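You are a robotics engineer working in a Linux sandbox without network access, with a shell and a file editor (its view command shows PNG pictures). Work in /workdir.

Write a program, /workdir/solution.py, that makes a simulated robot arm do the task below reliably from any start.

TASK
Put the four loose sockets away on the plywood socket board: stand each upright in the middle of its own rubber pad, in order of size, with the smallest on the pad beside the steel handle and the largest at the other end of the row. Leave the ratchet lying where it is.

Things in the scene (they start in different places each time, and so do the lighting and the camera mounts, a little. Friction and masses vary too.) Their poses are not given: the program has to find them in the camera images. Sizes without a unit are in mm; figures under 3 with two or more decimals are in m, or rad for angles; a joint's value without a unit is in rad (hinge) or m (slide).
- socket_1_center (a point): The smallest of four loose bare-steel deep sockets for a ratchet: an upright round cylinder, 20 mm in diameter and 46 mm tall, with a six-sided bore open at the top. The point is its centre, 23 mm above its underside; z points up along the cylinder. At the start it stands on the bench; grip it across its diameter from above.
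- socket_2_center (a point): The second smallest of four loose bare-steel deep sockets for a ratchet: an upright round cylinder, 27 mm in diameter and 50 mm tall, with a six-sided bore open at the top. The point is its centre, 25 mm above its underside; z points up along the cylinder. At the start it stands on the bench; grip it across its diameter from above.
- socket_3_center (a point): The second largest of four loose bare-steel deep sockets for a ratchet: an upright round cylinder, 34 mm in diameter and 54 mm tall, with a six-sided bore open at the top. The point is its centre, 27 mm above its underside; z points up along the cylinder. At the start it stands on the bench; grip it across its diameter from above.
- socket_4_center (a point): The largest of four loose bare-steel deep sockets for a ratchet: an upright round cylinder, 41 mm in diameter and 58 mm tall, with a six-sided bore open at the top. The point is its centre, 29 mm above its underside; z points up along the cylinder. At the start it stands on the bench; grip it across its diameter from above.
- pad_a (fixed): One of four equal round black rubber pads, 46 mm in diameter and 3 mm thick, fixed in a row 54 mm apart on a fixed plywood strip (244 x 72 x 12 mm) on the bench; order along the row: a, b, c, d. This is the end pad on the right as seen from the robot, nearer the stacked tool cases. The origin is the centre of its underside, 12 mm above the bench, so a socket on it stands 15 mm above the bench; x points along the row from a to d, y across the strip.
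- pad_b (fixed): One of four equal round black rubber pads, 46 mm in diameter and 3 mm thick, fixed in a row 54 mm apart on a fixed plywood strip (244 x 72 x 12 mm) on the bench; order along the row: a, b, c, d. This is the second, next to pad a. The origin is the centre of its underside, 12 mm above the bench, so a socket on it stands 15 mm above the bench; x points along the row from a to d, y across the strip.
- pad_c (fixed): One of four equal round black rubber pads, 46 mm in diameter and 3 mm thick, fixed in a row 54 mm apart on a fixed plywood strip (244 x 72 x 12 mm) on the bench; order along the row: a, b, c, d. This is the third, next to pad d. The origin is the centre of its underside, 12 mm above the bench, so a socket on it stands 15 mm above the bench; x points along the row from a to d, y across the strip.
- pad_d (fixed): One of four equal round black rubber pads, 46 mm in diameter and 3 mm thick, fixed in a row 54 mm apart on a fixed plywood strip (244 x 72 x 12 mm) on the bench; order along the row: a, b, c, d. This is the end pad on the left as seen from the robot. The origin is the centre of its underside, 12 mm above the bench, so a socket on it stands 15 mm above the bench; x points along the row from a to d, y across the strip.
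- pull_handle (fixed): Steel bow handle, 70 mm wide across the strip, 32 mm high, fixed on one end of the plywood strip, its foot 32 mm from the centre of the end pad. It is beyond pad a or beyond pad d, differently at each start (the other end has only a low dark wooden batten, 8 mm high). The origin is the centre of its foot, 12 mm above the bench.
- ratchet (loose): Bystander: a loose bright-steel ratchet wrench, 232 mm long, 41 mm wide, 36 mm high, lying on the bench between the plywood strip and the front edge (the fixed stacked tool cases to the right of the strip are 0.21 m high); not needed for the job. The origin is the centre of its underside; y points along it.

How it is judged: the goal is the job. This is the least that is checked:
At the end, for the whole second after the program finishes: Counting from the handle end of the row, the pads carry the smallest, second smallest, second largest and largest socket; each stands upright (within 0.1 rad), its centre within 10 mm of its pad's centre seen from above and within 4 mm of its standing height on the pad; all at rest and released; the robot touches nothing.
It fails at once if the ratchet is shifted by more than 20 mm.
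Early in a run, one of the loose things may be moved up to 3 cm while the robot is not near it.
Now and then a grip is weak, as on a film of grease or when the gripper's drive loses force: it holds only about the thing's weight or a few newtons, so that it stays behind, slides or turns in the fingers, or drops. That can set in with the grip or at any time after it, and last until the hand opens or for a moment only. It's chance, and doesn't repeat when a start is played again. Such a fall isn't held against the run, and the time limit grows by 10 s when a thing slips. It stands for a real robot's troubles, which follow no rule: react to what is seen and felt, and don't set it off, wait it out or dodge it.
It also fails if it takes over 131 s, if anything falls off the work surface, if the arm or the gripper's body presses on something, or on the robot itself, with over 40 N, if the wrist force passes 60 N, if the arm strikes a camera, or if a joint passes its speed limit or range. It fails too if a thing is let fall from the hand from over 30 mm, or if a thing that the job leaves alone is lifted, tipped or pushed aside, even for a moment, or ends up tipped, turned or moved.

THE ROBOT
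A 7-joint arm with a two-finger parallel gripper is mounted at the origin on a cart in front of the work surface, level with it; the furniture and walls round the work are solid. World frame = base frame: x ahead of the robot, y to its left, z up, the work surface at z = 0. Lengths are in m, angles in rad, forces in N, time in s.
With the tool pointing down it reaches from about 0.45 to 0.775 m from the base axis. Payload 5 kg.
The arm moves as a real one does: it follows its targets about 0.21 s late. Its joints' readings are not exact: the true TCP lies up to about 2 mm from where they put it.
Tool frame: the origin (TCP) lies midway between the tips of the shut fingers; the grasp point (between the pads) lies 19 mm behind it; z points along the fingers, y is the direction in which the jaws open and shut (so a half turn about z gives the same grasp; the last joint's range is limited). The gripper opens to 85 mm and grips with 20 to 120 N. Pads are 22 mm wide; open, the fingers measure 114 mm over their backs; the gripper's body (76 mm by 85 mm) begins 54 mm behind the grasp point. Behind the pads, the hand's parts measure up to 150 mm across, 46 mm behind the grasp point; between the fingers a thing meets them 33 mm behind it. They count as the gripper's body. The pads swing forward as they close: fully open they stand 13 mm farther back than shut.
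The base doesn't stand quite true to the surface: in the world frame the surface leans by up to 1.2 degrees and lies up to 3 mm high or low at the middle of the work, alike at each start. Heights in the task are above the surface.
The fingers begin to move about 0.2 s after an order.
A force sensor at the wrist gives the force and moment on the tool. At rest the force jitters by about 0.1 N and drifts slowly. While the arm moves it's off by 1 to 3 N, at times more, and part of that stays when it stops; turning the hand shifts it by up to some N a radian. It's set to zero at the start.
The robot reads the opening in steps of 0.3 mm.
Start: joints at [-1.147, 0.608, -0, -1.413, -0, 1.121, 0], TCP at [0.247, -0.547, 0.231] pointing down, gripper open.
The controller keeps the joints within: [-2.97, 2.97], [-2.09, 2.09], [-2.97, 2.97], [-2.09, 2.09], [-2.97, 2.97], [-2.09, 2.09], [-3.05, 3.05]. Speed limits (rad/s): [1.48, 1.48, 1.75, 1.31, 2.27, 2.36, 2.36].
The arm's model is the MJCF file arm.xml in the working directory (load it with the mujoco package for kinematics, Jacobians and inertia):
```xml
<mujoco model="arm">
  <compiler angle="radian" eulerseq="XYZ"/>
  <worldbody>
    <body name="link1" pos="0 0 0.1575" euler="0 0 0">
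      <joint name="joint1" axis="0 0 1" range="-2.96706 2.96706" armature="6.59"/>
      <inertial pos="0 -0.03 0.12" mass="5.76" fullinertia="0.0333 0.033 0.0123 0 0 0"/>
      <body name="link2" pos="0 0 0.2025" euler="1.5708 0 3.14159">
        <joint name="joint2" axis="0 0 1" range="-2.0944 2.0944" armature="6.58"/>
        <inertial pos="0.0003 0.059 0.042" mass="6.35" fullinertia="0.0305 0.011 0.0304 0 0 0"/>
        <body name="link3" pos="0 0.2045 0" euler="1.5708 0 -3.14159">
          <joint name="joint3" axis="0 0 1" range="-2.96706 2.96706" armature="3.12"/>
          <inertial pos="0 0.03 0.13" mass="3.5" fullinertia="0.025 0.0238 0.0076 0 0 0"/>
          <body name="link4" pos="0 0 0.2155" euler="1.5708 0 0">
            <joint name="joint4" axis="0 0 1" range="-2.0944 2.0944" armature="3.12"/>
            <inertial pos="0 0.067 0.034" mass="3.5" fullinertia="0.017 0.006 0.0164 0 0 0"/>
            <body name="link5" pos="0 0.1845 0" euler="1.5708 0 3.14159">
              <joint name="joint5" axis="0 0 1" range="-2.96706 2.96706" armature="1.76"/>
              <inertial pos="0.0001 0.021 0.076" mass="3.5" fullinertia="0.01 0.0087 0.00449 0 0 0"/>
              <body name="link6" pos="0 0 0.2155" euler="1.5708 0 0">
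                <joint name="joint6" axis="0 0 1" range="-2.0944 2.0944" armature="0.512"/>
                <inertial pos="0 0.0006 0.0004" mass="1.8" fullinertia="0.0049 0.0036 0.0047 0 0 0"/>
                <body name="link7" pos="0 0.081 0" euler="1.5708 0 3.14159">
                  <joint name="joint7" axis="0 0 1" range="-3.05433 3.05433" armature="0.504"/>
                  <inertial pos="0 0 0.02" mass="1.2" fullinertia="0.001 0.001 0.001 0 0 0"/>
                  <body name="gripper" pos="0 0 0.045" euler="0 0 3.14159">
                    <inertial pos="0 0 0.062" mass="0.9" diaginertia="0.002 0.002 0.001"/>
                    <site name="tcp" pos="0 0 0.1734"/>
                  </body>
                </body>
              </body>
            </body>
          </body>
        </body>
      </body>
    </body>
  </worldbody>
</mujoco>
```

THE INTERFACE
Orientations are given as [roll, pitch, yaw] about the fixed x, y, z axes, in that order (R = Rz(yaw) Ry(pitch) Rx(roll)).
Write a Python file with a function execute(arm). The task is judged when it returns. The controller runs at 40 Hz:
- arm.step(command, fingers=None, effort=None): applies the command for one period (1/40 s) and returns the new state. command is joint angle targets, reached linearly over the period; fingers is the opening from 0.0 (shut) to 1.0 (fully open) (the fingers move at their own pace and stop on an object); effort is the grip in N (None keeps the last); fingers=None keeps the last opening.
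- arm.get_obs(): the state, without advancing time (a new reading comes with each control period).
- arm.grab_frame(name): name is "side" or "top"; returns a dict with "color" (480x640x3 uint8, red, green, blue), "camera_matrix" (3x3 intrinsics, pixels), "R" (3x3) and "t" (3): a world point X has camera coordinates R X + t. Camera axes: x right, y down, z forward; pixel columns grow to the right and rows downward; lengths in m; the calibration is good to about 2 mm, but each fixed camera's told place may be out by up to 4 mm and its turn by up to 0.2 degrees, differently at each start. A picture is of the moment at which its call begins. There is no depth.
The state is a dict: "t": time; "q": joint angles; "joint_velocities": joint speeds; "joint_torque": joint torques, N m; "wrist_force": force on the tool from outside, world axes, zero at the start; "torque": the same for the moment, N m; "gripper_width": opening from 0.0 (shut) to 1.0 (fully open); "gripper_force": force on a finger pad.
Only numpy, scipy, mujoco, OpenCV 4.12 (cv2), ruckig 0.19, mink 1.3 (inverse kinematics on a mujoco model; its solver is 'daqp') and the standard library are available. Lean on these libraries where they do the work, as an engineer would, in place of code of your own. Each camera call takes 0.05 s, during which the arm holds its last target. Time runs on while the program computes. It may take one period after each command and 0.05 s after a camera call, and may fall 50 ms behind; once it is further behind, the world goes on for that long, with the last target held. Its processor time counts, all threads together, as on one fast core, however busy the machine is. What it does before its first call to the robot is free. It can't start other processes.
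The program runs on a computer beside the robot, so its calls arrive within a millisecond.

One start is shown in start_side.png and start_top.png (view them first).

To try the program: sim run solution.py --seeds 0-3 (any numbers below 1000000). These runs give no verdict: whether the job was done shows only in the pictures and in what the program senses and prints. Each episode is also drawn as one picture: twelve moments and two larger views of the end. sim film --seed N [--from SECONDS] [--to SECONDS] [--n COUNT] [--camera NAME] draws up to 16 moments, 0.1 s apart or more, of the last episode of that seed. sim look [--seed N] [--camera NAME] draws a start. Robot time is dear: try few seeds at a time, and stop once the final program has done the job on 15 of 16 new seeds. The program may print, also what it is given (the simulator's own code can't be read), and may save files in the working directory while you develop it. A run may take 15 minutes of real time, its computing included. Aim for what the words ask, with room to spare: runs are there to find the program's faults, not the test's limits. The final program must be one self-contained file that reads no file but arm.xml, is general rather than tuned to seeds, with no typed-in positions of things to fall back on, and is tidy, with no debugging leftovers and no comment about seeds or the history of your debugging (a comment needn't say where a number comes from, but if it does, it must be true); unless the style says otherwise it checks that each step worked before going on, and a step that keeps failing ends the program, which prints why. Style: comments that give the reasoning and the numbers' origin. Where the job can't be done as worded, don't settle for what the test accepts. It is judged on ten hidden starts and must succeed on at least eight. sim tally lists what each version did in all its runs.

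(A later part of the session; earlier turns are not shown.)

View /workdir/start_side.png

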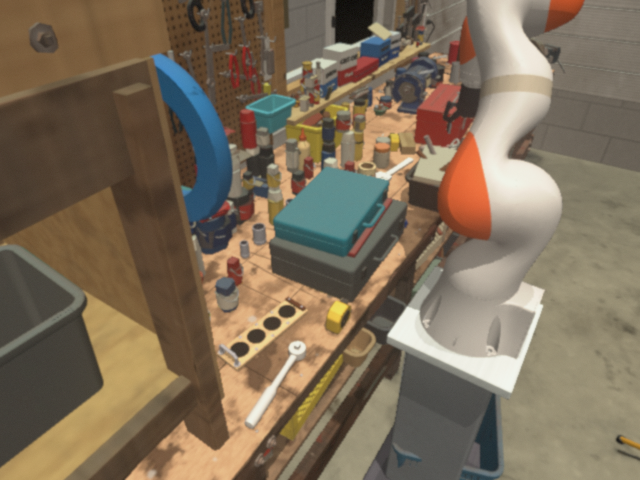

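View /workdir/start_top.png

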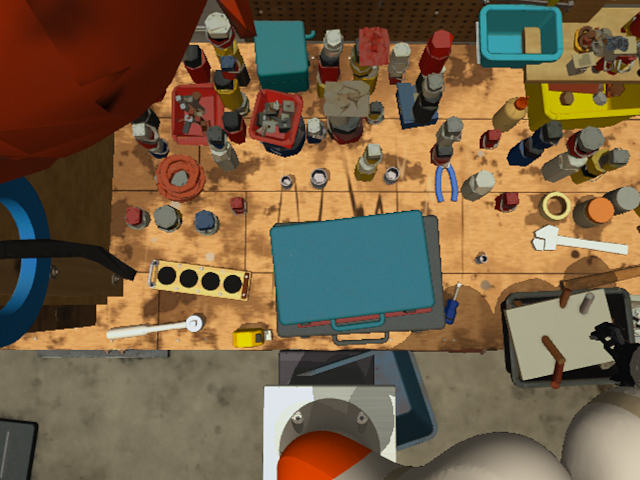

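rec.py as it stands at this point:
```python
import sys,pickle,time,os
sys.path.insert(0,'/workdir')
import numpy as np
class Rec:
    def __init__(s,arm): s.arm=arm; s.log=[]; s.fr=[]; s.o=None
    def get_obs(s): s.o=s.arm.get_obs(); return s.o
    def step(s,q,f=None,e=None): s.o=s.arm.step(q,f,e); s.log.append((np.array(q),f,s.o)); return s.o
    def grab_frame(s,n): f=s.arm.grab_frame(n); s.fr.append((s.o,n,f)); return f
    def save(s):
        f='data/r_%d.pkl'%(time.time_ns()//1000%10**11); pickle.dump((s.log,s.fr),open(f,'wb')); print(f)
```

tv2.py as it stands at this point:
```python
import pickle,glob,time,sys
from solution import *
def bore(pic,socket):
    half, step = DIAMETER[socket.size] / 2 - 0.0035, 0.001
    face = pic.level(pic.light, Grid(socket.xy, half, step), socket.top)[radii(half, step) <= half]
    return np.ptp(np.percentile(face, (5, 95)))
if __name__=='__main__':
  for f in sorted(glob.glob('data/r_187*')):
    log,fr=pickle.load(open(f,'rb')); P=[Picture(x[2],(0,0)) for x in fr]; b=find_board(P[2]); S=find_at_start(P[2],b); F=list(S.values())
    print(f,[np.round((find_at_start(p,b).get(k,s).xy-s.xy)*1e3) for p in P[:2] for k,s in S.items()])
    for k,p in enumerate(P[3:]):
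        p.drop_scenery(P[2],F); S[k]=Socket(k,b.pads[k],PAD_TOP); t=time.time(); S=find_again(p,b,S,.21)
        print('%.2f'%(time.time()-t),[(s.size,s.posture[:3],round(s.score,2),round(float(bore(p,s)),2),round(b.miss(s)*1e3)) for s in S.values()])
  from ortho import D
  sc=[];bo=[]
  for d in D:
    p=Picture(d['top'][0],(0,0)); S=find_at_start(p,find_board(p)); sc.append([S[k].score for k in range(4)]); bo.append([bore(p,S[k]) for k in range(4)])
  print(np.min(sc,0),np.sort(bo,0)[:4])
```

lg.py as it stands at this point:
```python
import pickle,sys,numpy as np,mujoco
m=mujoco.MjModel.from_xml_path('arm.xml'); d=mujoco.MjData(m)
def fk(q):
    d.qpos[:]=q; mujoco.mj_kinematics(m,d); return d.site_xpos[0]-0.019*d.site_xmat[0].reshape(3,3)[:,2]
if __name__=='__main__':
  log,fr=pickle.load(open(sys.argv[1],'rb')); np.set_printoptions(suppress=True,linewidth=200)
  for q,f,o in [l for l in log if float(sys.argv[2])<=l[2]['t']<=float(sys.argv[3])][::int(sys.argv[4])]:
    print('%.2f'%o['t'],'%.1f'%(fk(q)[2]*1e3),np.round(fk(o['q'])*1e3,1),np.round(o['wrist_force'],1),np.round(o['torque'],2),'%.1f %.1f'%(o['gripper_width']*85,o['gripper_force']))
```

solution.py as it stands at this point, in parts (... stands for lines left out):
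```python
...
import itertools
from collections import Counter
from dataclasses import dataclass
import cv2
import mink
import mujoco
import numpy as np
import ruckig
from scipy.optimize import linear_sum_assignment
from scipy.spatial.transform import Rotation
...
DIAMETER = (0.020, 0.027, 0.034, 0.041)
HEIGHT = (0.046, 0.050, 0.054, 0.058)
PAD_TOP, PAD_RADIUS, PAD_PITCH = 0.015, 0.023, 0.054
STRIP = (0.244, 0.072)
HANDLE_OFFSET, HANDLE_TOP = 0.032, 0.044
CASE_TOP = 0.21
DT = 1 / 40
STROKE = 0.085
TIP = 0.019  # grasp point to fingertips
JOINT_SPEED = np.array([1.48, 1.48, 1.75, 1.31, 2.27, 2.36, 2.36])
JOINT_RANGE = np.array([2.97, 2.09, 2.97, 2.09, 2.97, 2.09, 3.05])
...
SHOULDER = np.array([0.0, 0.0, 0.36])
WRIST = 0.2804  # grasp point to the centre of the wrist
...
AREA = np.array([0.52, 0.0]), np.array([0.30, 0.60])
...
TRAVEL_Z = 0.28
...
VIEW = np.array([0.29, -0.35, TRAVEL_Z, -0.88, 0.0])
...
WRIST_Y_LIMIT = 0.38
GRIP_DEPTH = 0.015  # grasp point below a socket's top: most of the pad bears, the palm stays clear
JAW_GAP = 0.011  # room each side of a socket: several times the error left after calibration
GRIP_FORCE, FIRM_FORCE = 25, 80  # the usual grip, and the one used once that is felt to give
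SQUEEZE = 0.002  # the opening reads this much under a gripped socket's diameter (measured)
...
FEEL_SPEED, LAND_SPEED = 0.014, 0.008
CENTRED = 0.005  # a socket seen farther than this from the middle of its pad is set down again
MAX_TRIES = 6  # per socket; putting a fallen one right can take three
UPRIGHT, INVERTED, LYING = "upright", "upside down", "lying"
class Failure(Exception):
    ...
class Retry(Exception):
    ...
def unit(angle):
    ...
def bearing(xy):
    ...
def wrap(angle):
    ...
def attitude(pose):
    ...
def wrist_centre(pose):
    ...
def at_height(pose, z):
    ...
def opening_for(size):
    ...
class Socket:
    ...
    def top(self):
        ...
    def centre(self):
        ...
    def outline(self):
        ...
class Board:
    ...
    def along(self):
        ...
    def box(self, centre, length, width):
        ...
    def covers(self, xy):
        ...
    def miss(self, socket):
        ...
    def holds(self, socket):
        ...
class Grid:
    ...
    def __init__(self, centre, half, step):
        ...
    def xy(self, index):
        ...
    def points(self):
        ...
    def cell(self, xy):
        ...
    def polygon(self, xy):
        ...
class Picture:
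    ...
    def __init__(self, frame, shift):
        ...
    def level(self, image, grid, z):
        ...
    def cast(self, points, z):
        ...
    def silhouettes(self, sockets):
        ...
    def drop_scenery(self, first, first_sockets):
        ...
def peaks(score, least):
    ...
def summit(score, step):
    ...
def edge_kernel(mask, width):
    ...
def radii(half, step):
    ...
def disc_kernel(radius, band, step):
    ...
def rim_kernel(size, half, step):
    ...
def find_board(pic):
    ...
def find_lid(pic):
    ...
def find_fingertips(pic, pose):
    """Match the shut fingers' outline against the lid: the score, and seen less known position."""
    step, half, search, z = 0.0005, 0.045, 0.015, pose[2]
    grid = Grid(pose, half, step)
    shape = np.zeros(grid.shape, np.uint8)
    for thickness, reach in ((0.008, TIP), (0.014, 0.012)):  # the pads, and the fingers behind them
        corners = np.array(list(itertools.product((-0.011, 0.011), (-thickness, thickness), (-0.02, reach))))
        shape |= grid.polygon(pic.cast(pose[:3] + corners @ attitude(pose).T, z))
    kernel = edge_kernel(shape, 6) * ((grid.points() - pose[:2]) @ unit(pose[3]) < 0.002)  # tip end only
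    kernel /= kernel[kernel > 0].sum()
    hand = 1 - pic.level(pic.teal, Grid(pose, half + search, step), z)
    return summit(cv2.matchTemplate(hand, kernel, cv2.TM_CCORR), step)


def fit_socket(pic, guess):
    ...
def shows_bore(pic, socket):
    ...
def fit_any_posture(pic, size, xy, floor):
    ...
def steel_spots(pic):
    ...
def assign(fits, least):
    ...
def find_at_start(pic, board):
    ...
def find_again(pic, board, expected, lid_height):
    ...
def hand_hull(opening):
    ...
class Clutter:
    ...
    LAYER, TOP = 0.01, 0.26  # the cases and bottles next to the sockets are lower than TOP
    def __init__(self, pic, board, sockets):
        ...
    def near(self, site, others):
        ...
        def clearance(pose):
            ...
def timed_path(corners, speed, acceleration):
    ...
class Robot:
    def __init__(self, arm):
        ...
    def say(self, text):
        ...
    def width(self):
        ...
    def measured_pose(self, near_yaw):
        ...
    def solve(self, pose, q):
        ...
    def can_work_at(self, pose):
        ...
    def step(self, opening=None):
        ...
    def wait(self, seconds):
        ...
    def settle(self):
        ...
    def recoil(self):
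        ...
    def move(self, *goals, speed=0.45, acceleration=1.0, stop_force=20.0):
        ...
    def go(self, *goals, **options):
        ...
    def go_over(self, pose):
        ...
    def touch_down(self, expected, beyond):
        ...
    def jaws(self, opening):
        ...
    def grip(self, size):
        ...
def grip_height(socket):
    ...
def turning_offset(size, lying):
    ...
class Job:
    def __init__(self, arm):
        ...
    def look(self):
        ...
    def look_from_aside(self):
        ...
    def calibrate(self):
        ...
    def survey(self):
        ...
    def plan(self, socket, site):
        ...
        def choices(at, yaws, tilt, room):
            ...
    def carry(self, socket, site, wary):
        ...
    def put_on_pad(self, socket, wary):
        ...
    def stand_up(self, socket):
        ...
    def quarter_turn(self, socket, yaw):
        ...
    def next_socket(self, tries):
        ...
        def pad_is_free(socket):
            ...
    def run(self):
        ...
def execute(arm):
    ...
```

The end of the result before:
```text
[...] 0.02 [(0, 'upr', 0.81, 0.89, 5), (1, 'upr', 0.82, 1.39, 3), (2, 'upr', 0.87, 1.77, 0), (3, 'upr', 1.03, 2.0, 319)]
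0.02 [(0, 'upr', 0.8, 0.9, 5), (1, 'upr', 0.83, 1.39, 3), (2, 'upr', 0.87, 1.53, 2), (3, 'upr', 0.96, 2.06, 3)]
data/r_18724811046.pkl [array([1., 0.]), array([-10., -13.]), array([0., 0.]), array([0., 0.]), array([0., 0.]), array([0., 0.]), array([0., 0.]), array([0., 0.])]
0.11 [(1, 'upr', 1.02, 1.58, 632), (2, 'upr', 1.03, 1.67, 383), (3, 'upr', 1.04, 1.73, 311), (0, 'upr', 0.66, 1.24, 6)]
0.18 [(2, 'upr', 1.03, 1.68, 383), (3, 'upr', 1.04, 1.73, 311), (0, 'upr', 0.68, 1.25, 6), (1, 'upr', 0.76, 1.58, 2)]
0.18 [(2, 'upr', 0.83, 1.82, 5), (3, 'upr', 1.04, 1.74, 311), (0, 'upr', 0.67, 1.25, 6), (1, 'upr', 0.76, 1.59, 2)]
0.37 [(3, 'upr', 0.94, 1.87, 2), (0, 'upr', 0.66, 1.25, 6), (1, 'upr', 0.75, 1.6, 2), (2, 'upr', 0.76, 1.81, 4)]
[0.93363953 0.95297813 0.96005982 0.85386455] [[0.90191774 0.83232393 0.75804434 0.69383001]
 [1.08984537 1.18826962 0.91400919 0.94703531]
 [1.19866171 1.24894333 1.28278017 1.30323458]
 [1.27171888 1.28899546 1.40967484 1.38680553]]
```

```bash
cd /workdir; cat > tv3.py <<'E'
import pickle,glob,time,sys
from solution import *
R=[]
for f in sorted(glob.glob('data/r_187*')):
    log,fr=pickle.load(open(f,'rb')); P=[Picture(x[2],(0,0)) for x in fr]; b=find_board(P[2]); S=find_at_start(P[2],b); p=P[-1]; p.drop_scenery(P[2],S.values())
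    g=Grid(b.pads.mean(0),(.06,.14),.0004); r=[]
    F=[fit_socket(p,Socket(k,b.pads[k],PAD_TOP)) for k in range(4)]
    print([(round(s.score,2),np.round((s.xy-b.pads[s.size])*1e3,1).tolist()) for s in F])
    for im in (fr[-1][2]['color'][...,::-1].copy(),np.dstack([(p.steel*255).astype('u1')]*3)):
        im=p.level(im,g,.067)
        for s in F:
            for q in p.cast(s.outline()[32::2],.067): i=g.cell(q); im[i[0]:i[0]+2,i[1]:i[1]+2]=(0,0,255)
        r.append(im[::-1,::-1])
    R.append(np.hstack(r))
cv2.imwrite('pics/a.png',np.vstack(R))
E
python tv3.py
```

View /workdir/pics/a.png

```text
[(0.91, [-1.0, 3.0]), (0.95, [-1.0, 3.0]), (0.92, [-2.0, 0.0]), (0.95, [-2.0, 0.0])]
[(0.68, [0.0, 3.0]), (0.93, [-1.0, 0.0]), (0.99, [0.0, 0.0]), (1.05, [0.0, 4.0])]
[(0.81, [1.0, 5.0]), (0.83, [0.0, 3.0]), (0.87, [0.0, 2.0]), (0.96, [0.0, 3.0])]
[(0.67, [1.0, 6.0]), (0.76, [-1.0, 1.0]), (0.77, [1.0, 5.0]), (0.94, [0.0, 2.0])]
```

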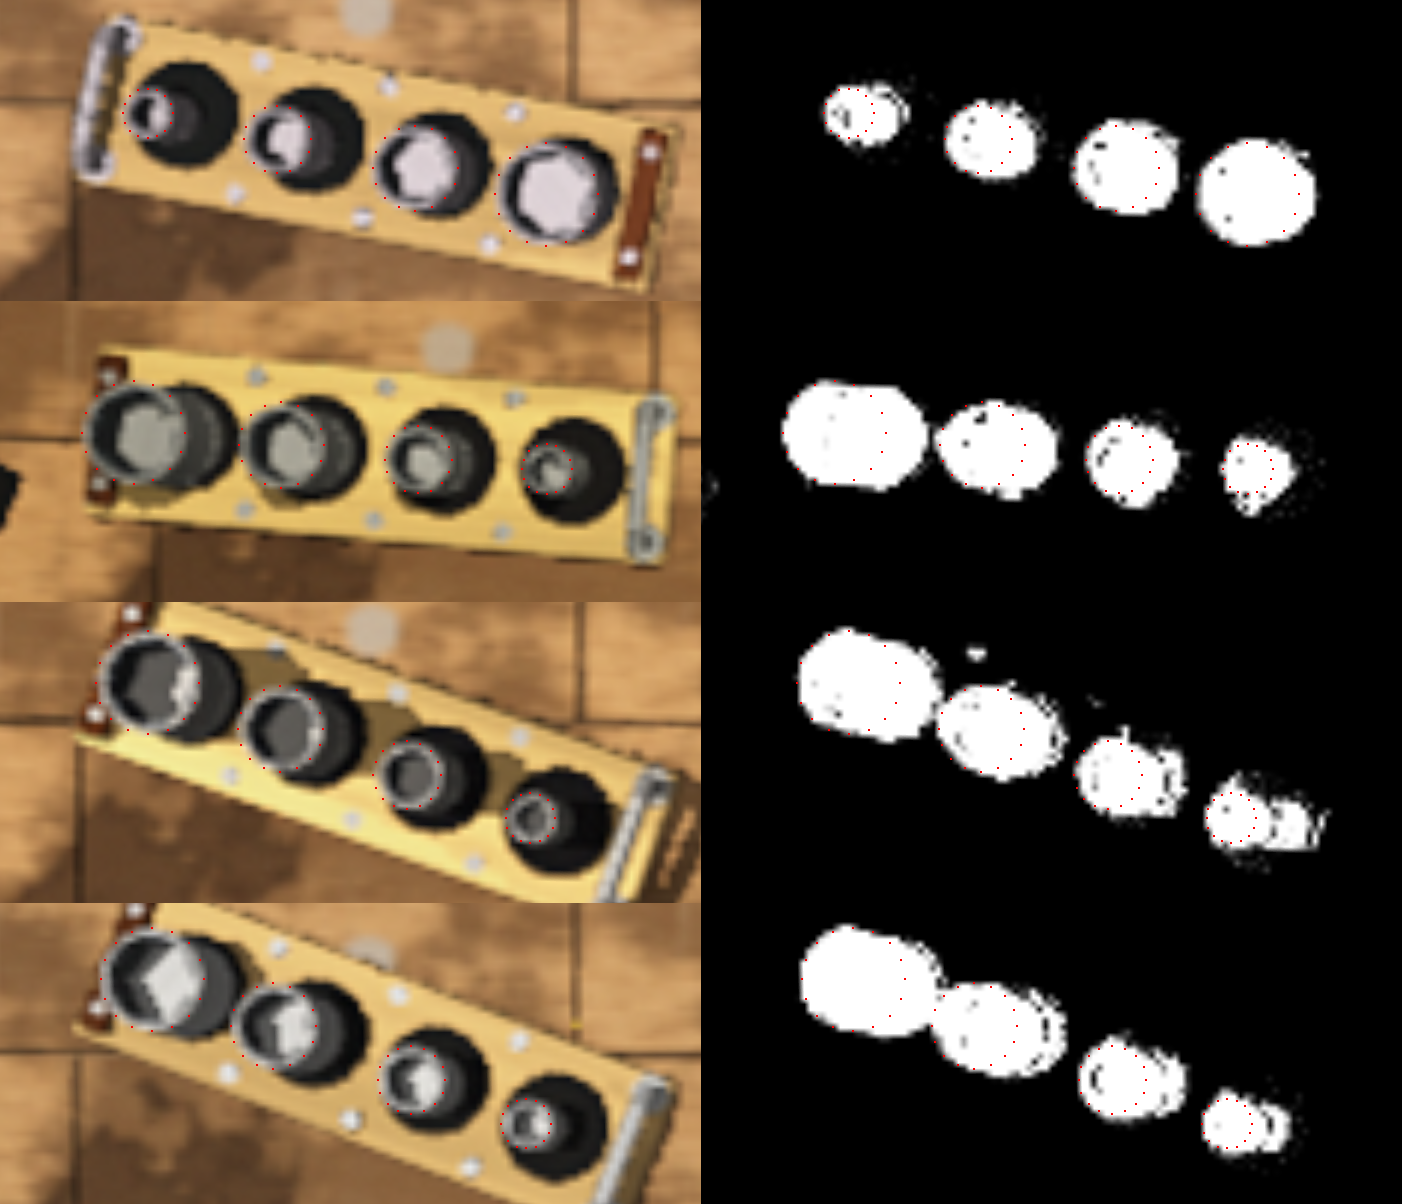

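```bash
cd /workdir; cat > tv4.py <<'E'
import pickle,glob,time,sys
from solution import *
class A:
    def get_obs(s): return dict(q=np.array([-1.147,0.608,0,-1.413,0,1.121,0]),t=0)
rb=Robot(A()); R=[]
for f in sorted(glob.glob('data/r_187*')):
    log,fr=pickle.load(open(f,'rb')); o,_,F=fr[1]; p=Picture(F,(0,0)); rb.state=o; pose=rb.measured_pose(-1.5); sc,e=find_fingertips(p,pose); print(sc,e,pose)
    g=Grid(pose[:2]+e,.04,.0002); r=[]
    for im in (F['color'][...,::-1].copy(),np.dstack([(p.teal*255).astype('u1')]*3)):
        im=p.level(im,g,pose[2])
        for th,reach in ((0.008, TIP), (0.014, 0.012)):
            c=np.array(list(itertools.product((-0.011, 0.011), (-th, th), (-0.02, reach))))
            cs,_=cv2.findContours(g.polygon(p.cast(pose[:3]+c@attitude(pose).T,pose[2])+e),0,1); cv2.drawContours(im,cs,-1,(0,0,255),1)
        r.append(im[::-1,::-1])
    R.append(np.vstack(r))
cv2.imwrite('pics/a.png',np.hstack(R))
E
python tv4.py
```

View /workdir/pics/a.png

```text
0.6704568266868591 [ 0.0005 -0.0055] [ 0.42626402 -0.04570131  0.26000407 -1.57044672  0.69947323]
0.6308791041374207 [-0.0025  0.    ] [ 0.42356405 -0.03823777  0.26001961 -1.57036013  0.69948545]
0.5873302817344666 [ 0.003 -0.001] [ 0.42888658 -0.04190174  0.26001394 -1.57031506  0.6993921 ]
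0.5728803873062134 [ 0.003  -0.0025] [ 0.42872282 -0.04192184  0.2600154  -1.57037442  0.6994342 ]
```

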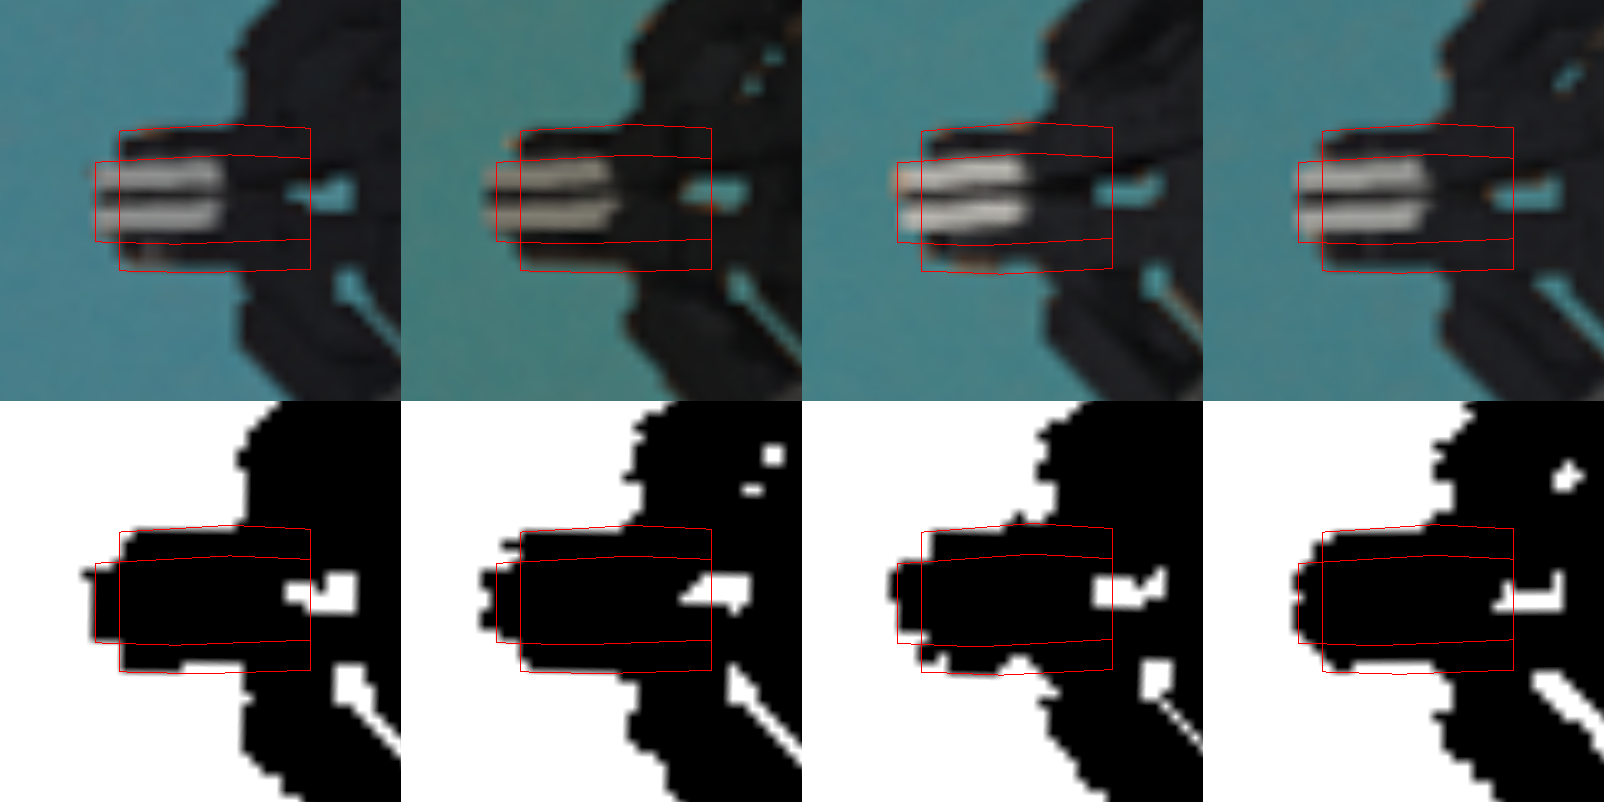

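```bash
cd /workdir; sed -i 's/((0.008, TIP), (0.014, 0.012)):  # the pads, and the fingers behind them/((0.008, TIP - 0.001), (0.013, 0.009)):  # pads, finger backs, as pictured/' solution.py; python tv4.py
cat > drop.py <<'E'
import sys,os; sys.path.insert(0,'/workdir')
from rec import Rec
import numpy as np, solution as S
rng=np.random.default_rng(int.from_bytes(os.urandom(4),'big'))
class Drop(Rec):
    delay=rng.uniform(.5,3.6); t0=None; done=False; n=0
    def step(s,q,f=None,e=None):
        o=s.o
        if not s.done:
            if s.t0 is None and o['gripper_force']>10: s.t0=o['t']; s.w=o['gripper_width']
            if s.t0 and o['t']>s.t0+s.delay:
                s.n+=1; f=s.w+.07
                if s.n==1: print('FORCED DROP %.1f after grip'%s.delay)
                if s.n>=6: f=0.; s.done=True
        return Rec.step(s,q,f,e)
K=int(rng.integers(4))
class J(S.Job):
    def next_socket(s,tries):
        print({k:(v.posture,np.round(v.centre,3).tolist(),round(v.heading,2),round(v.score,2)) for k,v in s.sockets.items() if k==K})
        return s.sockets[K] if K in s.sockets and not s.board.holds(s.sockets[K]) and tries[K]<6 else None
def execute(arm):
    r=Drop(arm); S.cv2.setNumThreads(1)
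    try: J(r).run()
    except (S.Failure,S.Retry) as e: print('end',e)
    finally: r.save()
E
time sim run drop.py --seeds 4-7
```

```text
0.7186716794967651 [ 0.0005 -0.0045] [ 0.42626402 -0.04570131  0.26000407 -1.57044672  0.69947323]
0.6802921891212463 [-0.0025  0.002 ] [ 0.42356405 -0.03823777  0.26001961 -1.57036013  0.69948545]
0.630976676940918 [ 0.003  -0.0005] [ 0.42888658 -0.04190174  0.26001394 -1.57031506  0.6993921 ]
0.6806655526161194 [ 0.0035 -0.0015] [ 0.42872282 -0.04192184  0.2600154  -1.57037442  0.6994342 ]
seed 4: ran (81.47 s, 0.32 s of it while the program computed)
  peaks (forces smoothed over 0.04 s; joint_speed as a share of its limit): {'wrist_N': 19.2, 'joint_speed': 0.72}
  printed:
      2.5 s  top camera corrected by [ 4. -0.] mm
    {2: ('upright', [0.671, 0.004, 0.027], 0.0, 1.01)}
      4.5 s  socket 3 is upright at [0.671 0.004 0.027], 19 mm of room
    FORCED DROP 2.1 after grip
     13.7 s  the grip is giving: squeezing harder
     13.9 s  socket 3: the socket slipped out of the fingers
    {2: ('lying', [0.381, 0.431, 0.017], np.float64(2.41), 0.91)}
     17.5 s  socket 3 is lying at [0.381 0.431 0.017], 3 mm of room
     43.7 s  stood on the lid, felt at 197 mm
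    {2: ('upside down', [0.453, -0.087, 0.224], 0.0, 0.95)}
     64.1 s  stood on the lid, felt at 199 mm
    {2: ('upright', [0.453, -0.059, 0.226], 0.0, 0.97)}
     66.1 s  socket 3 is upright at [ 0.453 -0.059  0.226], 22 mm of room
     76.5 s  set on its pad, +2.0 mm from the expected height
    {2: ('upright', [0.425, 0.276, 0.042], 0.0, 0.91)}
    end socket 1 is not on its pad after 0 tries: its pad is blocked or it will not stay there
    data/r_19408493666.pkl
seed 5: ran (75.03 s, 0.23 s of it while the program computed)
  peaks (forces smoothed over 0.04 s; joint_speed as a share of its limit): {'wrist_N': 15.25, 'joint_speed': 0.7}
  printed:
      2.5 s  top camera corrected by [-0.   1.5] mm
    {0: ('upright', [0.455, -0.37, 0.023], 0.0, 0.99)}
      4.5 s  socket 1 is upright at [ 0.455 -0.37   0.023], 10 mm of room
    FORCED DROP 1.1 after grip
     12.2 s  the grip is giving: squeezing harder
     12.5 s  socket 1: the socket slipped out of the fingers
    {0: ('lying', [0.484, -0.379, 0.01], np.float64(2.57), 0.79)}
     14.5 s  socket 1 is lying at [ 0.484 -0.379  0.01 ], 53 mm of room
     35.7 s  stood on the lid, felt at 200 mm
    {0: ('upside down', [0.454, -0.08, 0.223], 0.0, 0.89)}
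     56.8 s  stood on the lid, felt at 195 mm
    {0: ('upright', [0.454, -0.039, 0.218], 0.0, 0.96)}
     58.9 s  socket 1 is upright at [ 0.454 -0.039  0.218], 10 mm of room
     69.9 s  set on its pad, -1.8 mm from the expected height
    {0: ('upright', [0.45, 0.395, 0.038], 0.0, 0.96)}
    end socket 2 is not on its pad after 0 tries: its pad is blocked or it will not stay there
    data/r_19402486894.pkl
seed 6: ran (78.47 s, 0.27 s of it while the program computed)
  peaks (forces smoothed over 0.04 s; joint_speed as a share of its limit): {'wrist_N': 18.51, 'joint_speed': 0.71}
  printed:
      2.5 s  top camera corrected by [-2.  3.] mm
    {1: ('upright', [0.667, 0.11, 0.025], 0.0, 0.98)}
      4.4 s  socket 2 is upright at [0.667 0.11  0.025], 22 mm of room
    FORCED DROP 2.3 after grip
     14.1 s  the grip is giving: squeezing harder
     14.3 s  socket 2: the socket slipped out of the fingers
    {1: ('lying', [0.319, 0.289, 0.014], np.float64(0.0), 0.96)}
     17.7 s  socket 2 is lying at [0.319 0.289 0.014], 6 mm of room
     41.8 s  stood on the lid, felt at 195 mm
    {1: ('upside down', [0.456, -0.085, 0.22], 0.0, 0.96)}
     59.3 s  the grip is giving: squeezing harder
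     62.1 s  stood on the lid, felt at 205 mm
    {1: ('upright', [0.455, -0.046, 0.23], 0.0, 0.86)}
     64.1 s  socket 2 is upright at [ 0.455 -0.046  0.23 ], 37 mm of room
     73.5 s  set on its pad, +7.9 mm from the expected height
    {1: ('upright', [0.408, 0.27, 0.04], 0.0, 0.83)}
    end socket 1 is not on its pad after 0 tries: its pad is blocked or it will not stay there
    data/r_19404750506.pkl
seed 7: ran (19.74 s, 0.22 s of it while the program computed)
  peaks (forces smoothed over 0.04 s; joint_speed as a share of its limit): {'wrist_N': 10.55, 'joint_speed': 0.65}
  printed:
      2.5 s  top camera corrected by [-2.5  2. ] mm
    {0: ('upright', [0.65, -0.163, 0.023], 0.0, 1.0)}
      4.5 s  socket 1 is upright at [ 0.65  -0.163  0.023], 10 mm of room
    FORCED DROP 2.9 after grip
     14.8 s  the grip is giving: squeezing harder
     15.1 s  socket 1: the socket slipped out of the fingers
    {0: ('upright', [0.395, 0.247, 0.038], 0.0, 0.64)}
    end socket 2 is not on its pad after 0 tries: its pad is blocked or it will not stay there
    data/r_19332092599.pkl
seed 4 drawn, picture: /workdir/pics/film_45_4.png
seed 5 drawn, picture: /workdir/pics/film_45_5.png
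seed 6 drawn, picture: /workdir/pics/film_45_6.png
seed 7 drawn, picture: /workdir/pics/film_45_7.png
4 run

real	2m7.728s
user	0m0.029s
sys	0m0.009s
```

View /workdir/pics/film_45_4.png

```bash
cd /workdir; cat > tv5.py <<'E'
import pickle,glob,time,sys
from solution import *
from tv2 import bore
R=[]
for f in sys.argv[1:]:
    log,fr=pickle.load(open(f,'rb')); fr=[x for x in fr if x[1]=='top']; P=[Picture(x[2],(0,0)) for x in fr]; b=find_board(P[2]); S=find_at_start(P[2],b); F=list(S.values()); r=[]
    for p,x in zip(P[3:],fr[3:]):
        p.drop_scenery(P[2],F); N=find_again(p,b,S,.2)
        for k,s in N.items():
            if k not in S or np.linalg.norm(s.xy-S[k].xy)>.003 or s.posture!=S[k].posture:
                alt=[fit_socket(p,Socket(k,s.xy,s.floor)).score,max(fit_socket(p,Socket(k,s.xy,s.floor,LYING,h)).score for h in np.arange(12)*np.pi/12)]
                print(f[-8:-4],round(x[0]['t']),k,s.posture,round(s.score,2),'up/lying',np.round(alt,2),'bore %.2f'%bore(p,s),np.round((s.xy-b.pads[k])*1e3))
                g=Grid(s.xy,.06,.0005); im=p.level(x[2]['color'][...,::-1].copy(),g,s.top)
                for q in p.cast(s.outline()[::2],s.top): i=g.cell(q); im[i[0]:i[0]+2,i[1]:i[1]+2]=(0,0,255)
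                r.append(im[::-1,::-1])
        S=N
    R.append(np.hstack((r+[np.zeros((241,241,3),'u1')]*7)[:7]))
cv2.imwrite('pics/a.png',np.vstack(R))
E
python tv5.py data/r_19408493666.pkl data/r_19402486894.pkl data/r_19404750506.pkl data/r_19332092599.pkl; python lg.py data/r_19408493666.pkl 17.5 44 16
```

View /workdir/pics/a.png

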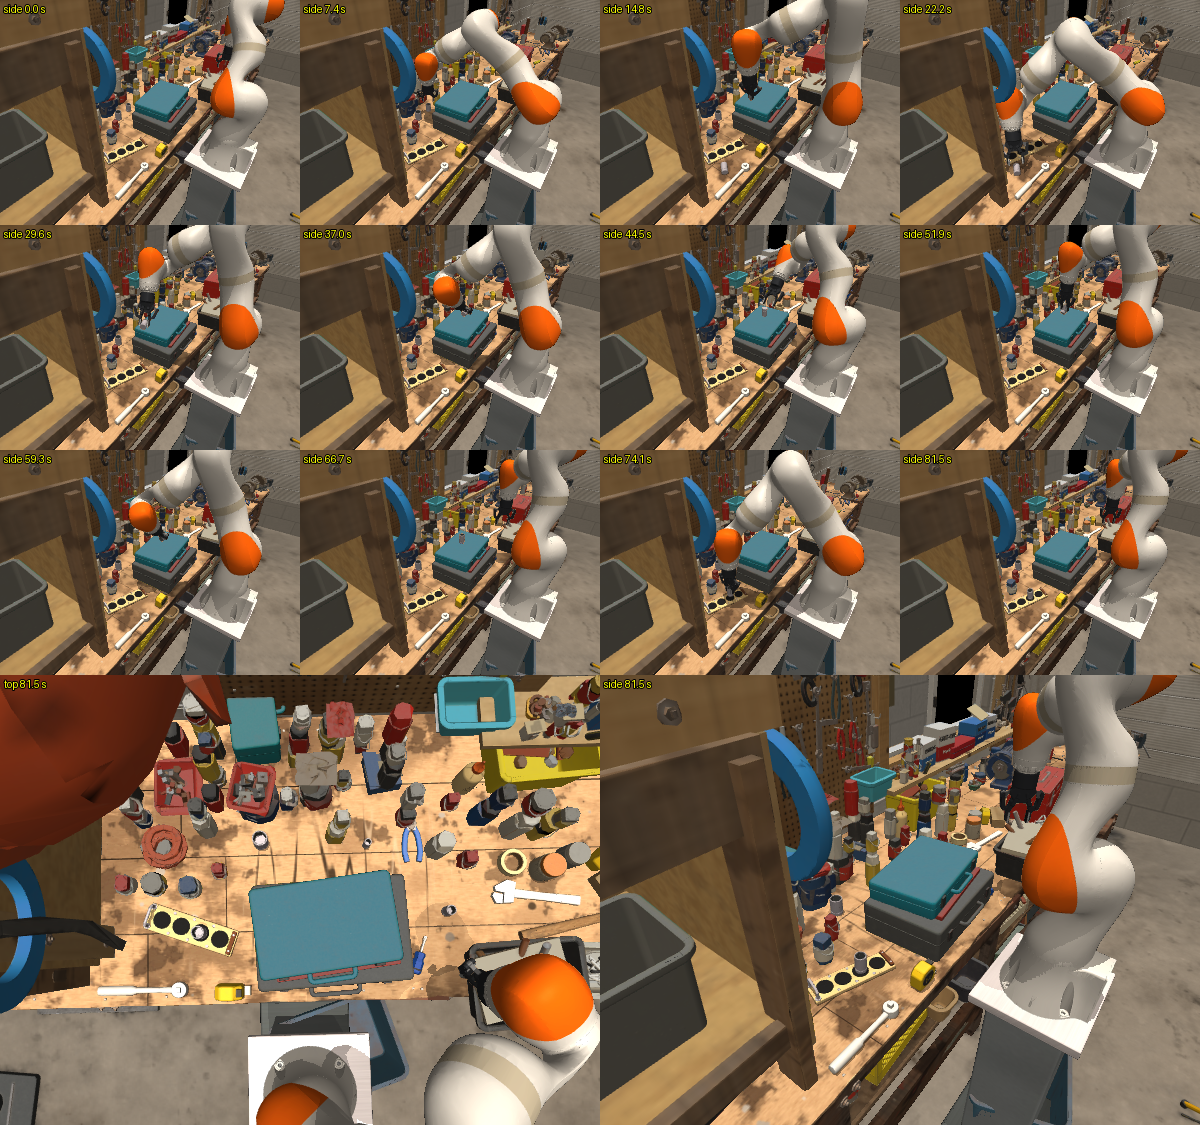

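```text
3666 17 2 lying 0.91 up/lying [0.28 0.9 ] bore 0.37 [-44. 153.]
3666 46 2 upside down 0.94 up/lying [0.44 0.52] bore 0.02 [  28. -364.]
3666 66 2 upright 1.0 up/lying [1.   0.52] bore 1.35 [  29. -337.]
3666 80 2 upright 0.92 up/lying [0.92 0.51] bore 2.12 [ 0. -2.]
6894 14 0 lying 0.8 up/lying [0.37 0.78] bore 0.24 [  33. -774.]
6894 38 0 upside down 0.89 up/lying [0.41 0.51] bore 0.02 [   3. -474.]
6894 59 0 upright 0.97 up/lying [0.96 0.5 ] bore 1.48 [   3. -433.]
6894 74 0 upright 0.96 up/lying [0.96 0.58] bore 2.45 [-1. -0.]
0506 17 1 lying 0.96 up/lying [0.3  0.96] bore 0.26 [-91.  18.]
0506 45 1 upside down 0.96 up/lying [0.48 0.53] bore 0.02 [  46. -355.]
0506 64 1 upright 0.88 up/lying [0.89 0.54] bore 1.22 [  46. -317.]
0506 77 1 upright 0.82 up/lying [0.83 0.56] bore 1.61 [-2. -1.]
2599 18 0 upright 0.64 up/lying [0.64 0.5 ] bore 1.50 [-2.  2.]
17.52 280.0 [ 290. -350.  280.] [0.2 0.  0.2] [-0.   -0.01 -0.  ] 0.0 0.0
17.92 280.0 [ 292.  -333.8  280. ] [-0.  -1.6 -0.2] [-0.1 -0.   0. ] 39.2 0.0
18.32 280.0 [ 313.  -208.6  280.1] [-0.8 -1.1 -1.1] [-0.1  -0.04  0.  ] 56.1 0.0
18.72 280.0 [349.7 -34.1 279.8] [ 1.4 -0.3 -0.4] [-0.16 -0.22 -0.02] 56.1 0.0
19.12 280.0 [353.2 147.4 280.1] [-0.3 -0.5 -1.2] [-0.26 -0.24  0.  ] 56.1 0.0
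19.52 280.0 [372.  323.9 280.6] [ 1.2  0.9 -0.1] [-0.27 -0.38 -0.02] 56.1 0.0
19.92 261.8 [380.5 422.4 277.9] [0.8 0.9 1.4] [-0.27 -0.4  -0.03] 56.1 0.0
20.32 141.9 [381.7 431.7 201.5] [ 0.7 -0.9  0.5] [-0.35 -0.42  0.  ] 56.1 0.0
20.72 111.8 [381.  431.1 119.1] [ 0.5 -0.6 -1. ] [-0.38 -0.44 -0.  ] 56.1 0.0
21.12 100.3 [381.  431.  106.2] [ 0.1 -0.   0.1] [-0.35 -0.4   0.01] 56.1 0.0
21.52 88.3 [381.  431.   94.3] [0.4 0.2 0.2] [-0.35 -0.4   0.  ] 56.1 0.0
21.92 76.3 [381.  431.   82.3] [ 0.4 -0.2  0.4] [-0.36 -0.42  0.  ] 56.1 0.0
22.32 64.3 [381.  431.   70.3] [0.8 0.1 0.2] [-0.34 -0.42 -0.01] 56.1 0.0
22.72 59.0 [381.  431.   60.1] [ 0.5 -0.4  0. ] [-0.36 -0.42  0.  ] 56.1 0.0
23.12 55.0 [381.  431.   57.5] [ 0.5 -0.3  0.1] [-0.36 -0.41 -0.  ] 56.1 0.0
23.52 49.4 [381.  431.   52.2] [ 0.7 -0.3  0.1] [-0.36 -0.41  0.  ] 56.1 0.0
23.92 43.8 [381.  431.   46.6] [ 0.5 -0.4  0.1] [-0.36 -0.4   0.  ] 56.1 0.0
24.32 38.2 [381. 431.  41.] [ 0.6 -0.1  0.2] [-0.36 -0.41 -0.  ] 56.1 0.0
24.72 32.6 [381.  431.   35.4] [0.9 0.  0.4] [-0.36 -0.42  0.  ] 56.1 0.0
25.12 27.0 [381.  431.   29.8] [ 0.8 -0.1 -0.2] [-0.36 -0.42  0.  ] 56.1 0.0
25.52 23.0 [381.  431.   24.3] [ 0.6 -0.6 -0.7] [-0.37 -0.42  0.01] 56.1 0.0
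25.92 19.9 [381.  431.   21.4] [0.8 0.  0.4] [-0.35 -0.41 -0.01] 56.1 0.0
26.32 16.7 [381.  431.   18.2] [ 0.8  0.1 -0.1] [-0.36 -0.43  0.  ] 56.1 0.0
26.72 22.6 [381.  431.   18.2] [ 0.5 -0.1 -0.2] [-0.36 -0.42  0.  ] 56.1 0.0
27.12 23.5 [381.  431.   23.2] [ 0.5  0.2 -0. ] [-0.36 -0.43 -0.  ] 56.1 0.0
27.52 23.5 [381.  431.   23.5] [ 0.2 -0.2  2.4] [-0.25 -0.23  0.03] 31.7 27.1
27.92 72.9 [380.8 430.9  36. ] [ 0.5 -0.2 -3.9] [-0.55 -0.61  0.01] 31.7 26.8
28.32 231.9 [382.2 432.5 156. ] [ 1.  -1.8 -1.2] [-0.49 -0.56  0.01] 31.7 26.8
28.72 280.0 [381.6 430.8 267. ] [ 0.2 -0.1 -0.3] [-0.41 -0.52 -0.01] 31.7 26.8
29.12 280.0 [390.9 366.1 279.8] [ 0.4  2.2 -2.7] [-0.43 -0.5  -0.04] 31.7 26.8
29.52 280.0 [415.  200.2 280.1] [ 0.8 -0.6 -2.5] [-0.66 -0.35 -0.  ] 31.7 26.8
29.92 280.0 [438.5  24.  280. ] [ 0.1 -0.7 -2.1] [-0.78 -0.15  0.02] 31.7 26.8
30.32 273.2 [450.8 -88.4 279.6] [ 0.  -0.7 -2. ] [-0.83 -0.02  0.  ] 31.7 26.8
30.72 249.0 [ 451.8 -100.8  254.3] [ 0.1  0.4 -2.8] [-0.76 -0.    0.  ] 31.7 26.8
31.12 247.5 [ 451.8 -101.2  249. ] [-0.1  0.3 -2.5] [-0.74 -0.01  0.01] 31.7 26.8
31.52 241.9 [ 451.8 -101.1  244.6] [-0.2  0.1 -1.9] [-0.74 -0.    0.01] 31.7 26.8
31.92 238.3 [ 451.8 -101.1  239.6] [ 0.1 -0.1 -2.1] [-0.73 -0.    0.01] 31.7 26.8
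32.32 235.1 [ 451.8 -101.1  236.6] [-0.1  0.2 -2.5] [-0.73  0.    0.01] 31.7 26.8
32.72 231.9 [ 451.8 -101.2  233.4] [ 0.2  0.5 -2.2] [-0.73 -0.    0.  ] 31.7 26.8
33.12 228.7 [ 451.8 -101.2  230.2] [-0.2 -0.  -2.1] [-0.73  0.01  0.01] 31.7 26.8
33.52 225.5 [ 451.8 -101.1  227. ] [ 0.   0.4 -2.2] [-0.73 -0.01  0.  ] 31.7 26.8
33.92 222.3 [ 451.8 -101.2  223.8] [ 0.   0.4 -2. ] [-0.73 -0.01  0.  ] 31.7 26.8
34.32 219.1 [ 451.8 -101.1  220.6] [ 0.4  0.3 -1.9] [-0.72 -0.    0.  ] 31.7 26.8
34.72 220.2 [ 451.8 -101.1  220.3] [-0.1  0.2  0.1] [-0.53 -0.    0.01] 41.3 0.0
35.12 220.3 [ 451.8 -101.1  220.2] [ 0.3  0.2 -0.3] [-0.54 -0.01  0.01] 56.1 0.0
35.52 221.9 [ 451.3 -100.7  220.4] [-0.1 -0.4 -0.2] [-0.44 -0.02  0.  ] 56.1 0.0
35.92 224.4 [449.4 -99.6 221.4] [ 0.6 -0.  -0.1] [-0.02 -0.02 -0.01] 56.1 0.0
36.32 226.8 [448.8 -98.1 223.6] [0.2 1.1 0.4] [ 0.4  -0.03 -0.01] 56.1 0.0
36.72 228.2 [450.6 -96.7 226.7] [-0.1  1.4 -1.1] [ 0.77 -0.02 -0.01] 56.1 0.0
37.12 228.2 [451.7 -96.1 228.1] [ 0.3  0.6 -0.4] [ 0.82 -0.02 -0.01] 56.1 0.0
37.52 224.6 [451.8 -96.1 227. ] [ 0.3  0.6 -0.2] [ 0.81 -0.02 -0.01] 56.1 0.0
37.92 223.2 [451.8 -96.1 223.5] [ 0.1  0.6 -0.7] [ 0.82 -0.02 -0.02] 56.1 0.0
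38.32 223.2 [451.8 -96.1 223.3] [0.2 0.9 2.2] [ 0.47 -0.02 -0.  ] 31.7 27.4
38.72 254.2 [451.8 -96.1 234. ] [ 0.1  0.8 -3.1] [ 1.15 -0.02 -0.01] 31.7 27.1
39.12 258.2 [451.7 -96.  256.8] [ 0.5  1.6 -1.9] [ 1.07 -0.02 -0.01] 31.7 27.1
39.52 258.2 [449.7 -96.3 256.4] [ 0.1  0.6 -2.2] [ 0.69 -0.02 -0.01] 31.7 27.0
39.92 258.2 [449.1 -96.  256.2] [-0.2  0.4 -1.7] [ 0.08 -0.02 -0.  ] 31.7 27.0
40.32 258.2 [449.8 -95.7 256.4] [ 0.1 -0.1 -1.5] [-0.53 -0.03 -0.  ] 31.7 27.0
40.72 258.2 [451.2 -95.8 257.3] [ 0.4 -0.8 -2.9] [-1.02 -0.01  0.01] 31.7 27.1
41.12 242.3 [451.8 -96.2 250.3] [-0.3  0.2 -3. ] [-1.11 -0.    0.01] 31.7 27.1
41.52 241.4 [451.8 -96.2 242.4] [ 0.3 -0.  -2.4] [-1.1  -0.02  0.  ] 31.7 27.1
41.92 237.2 [451.8 -96.1 238.5] [ 0.1 -0.  -2.2] [-1.1 -0.   0. ] 31.7 27.1
42.32 234.1 [451.8 -96.2 235.6] [ 0.2  0.2 -1.7] [-1.09  0.    0.  ] 31.7 27.1
42.72 230.9 [451.8 -96.2 232.4] [ 0.7 -0.1 -1.9] [-1.09 -0.    0.  ] 31.7 27.1
43.12 227.7 [451.8 -96.2 229.2] [ 0.6  0.2 -2.2] [-1.1  -0.01 -0.01] 31.7 27.1
43.52 229.0 [451.8 -96.2 229.1] [ 0.3  0.3 -0.3] [-0.8  -0.01 -0.  ] 45.0 0.0
43.92 238.7 [451.8 -96.1 229.5] [ 0.7  0.2 -1.2] [-0.82 -0.01 -0.01] 56.1 0.0
```

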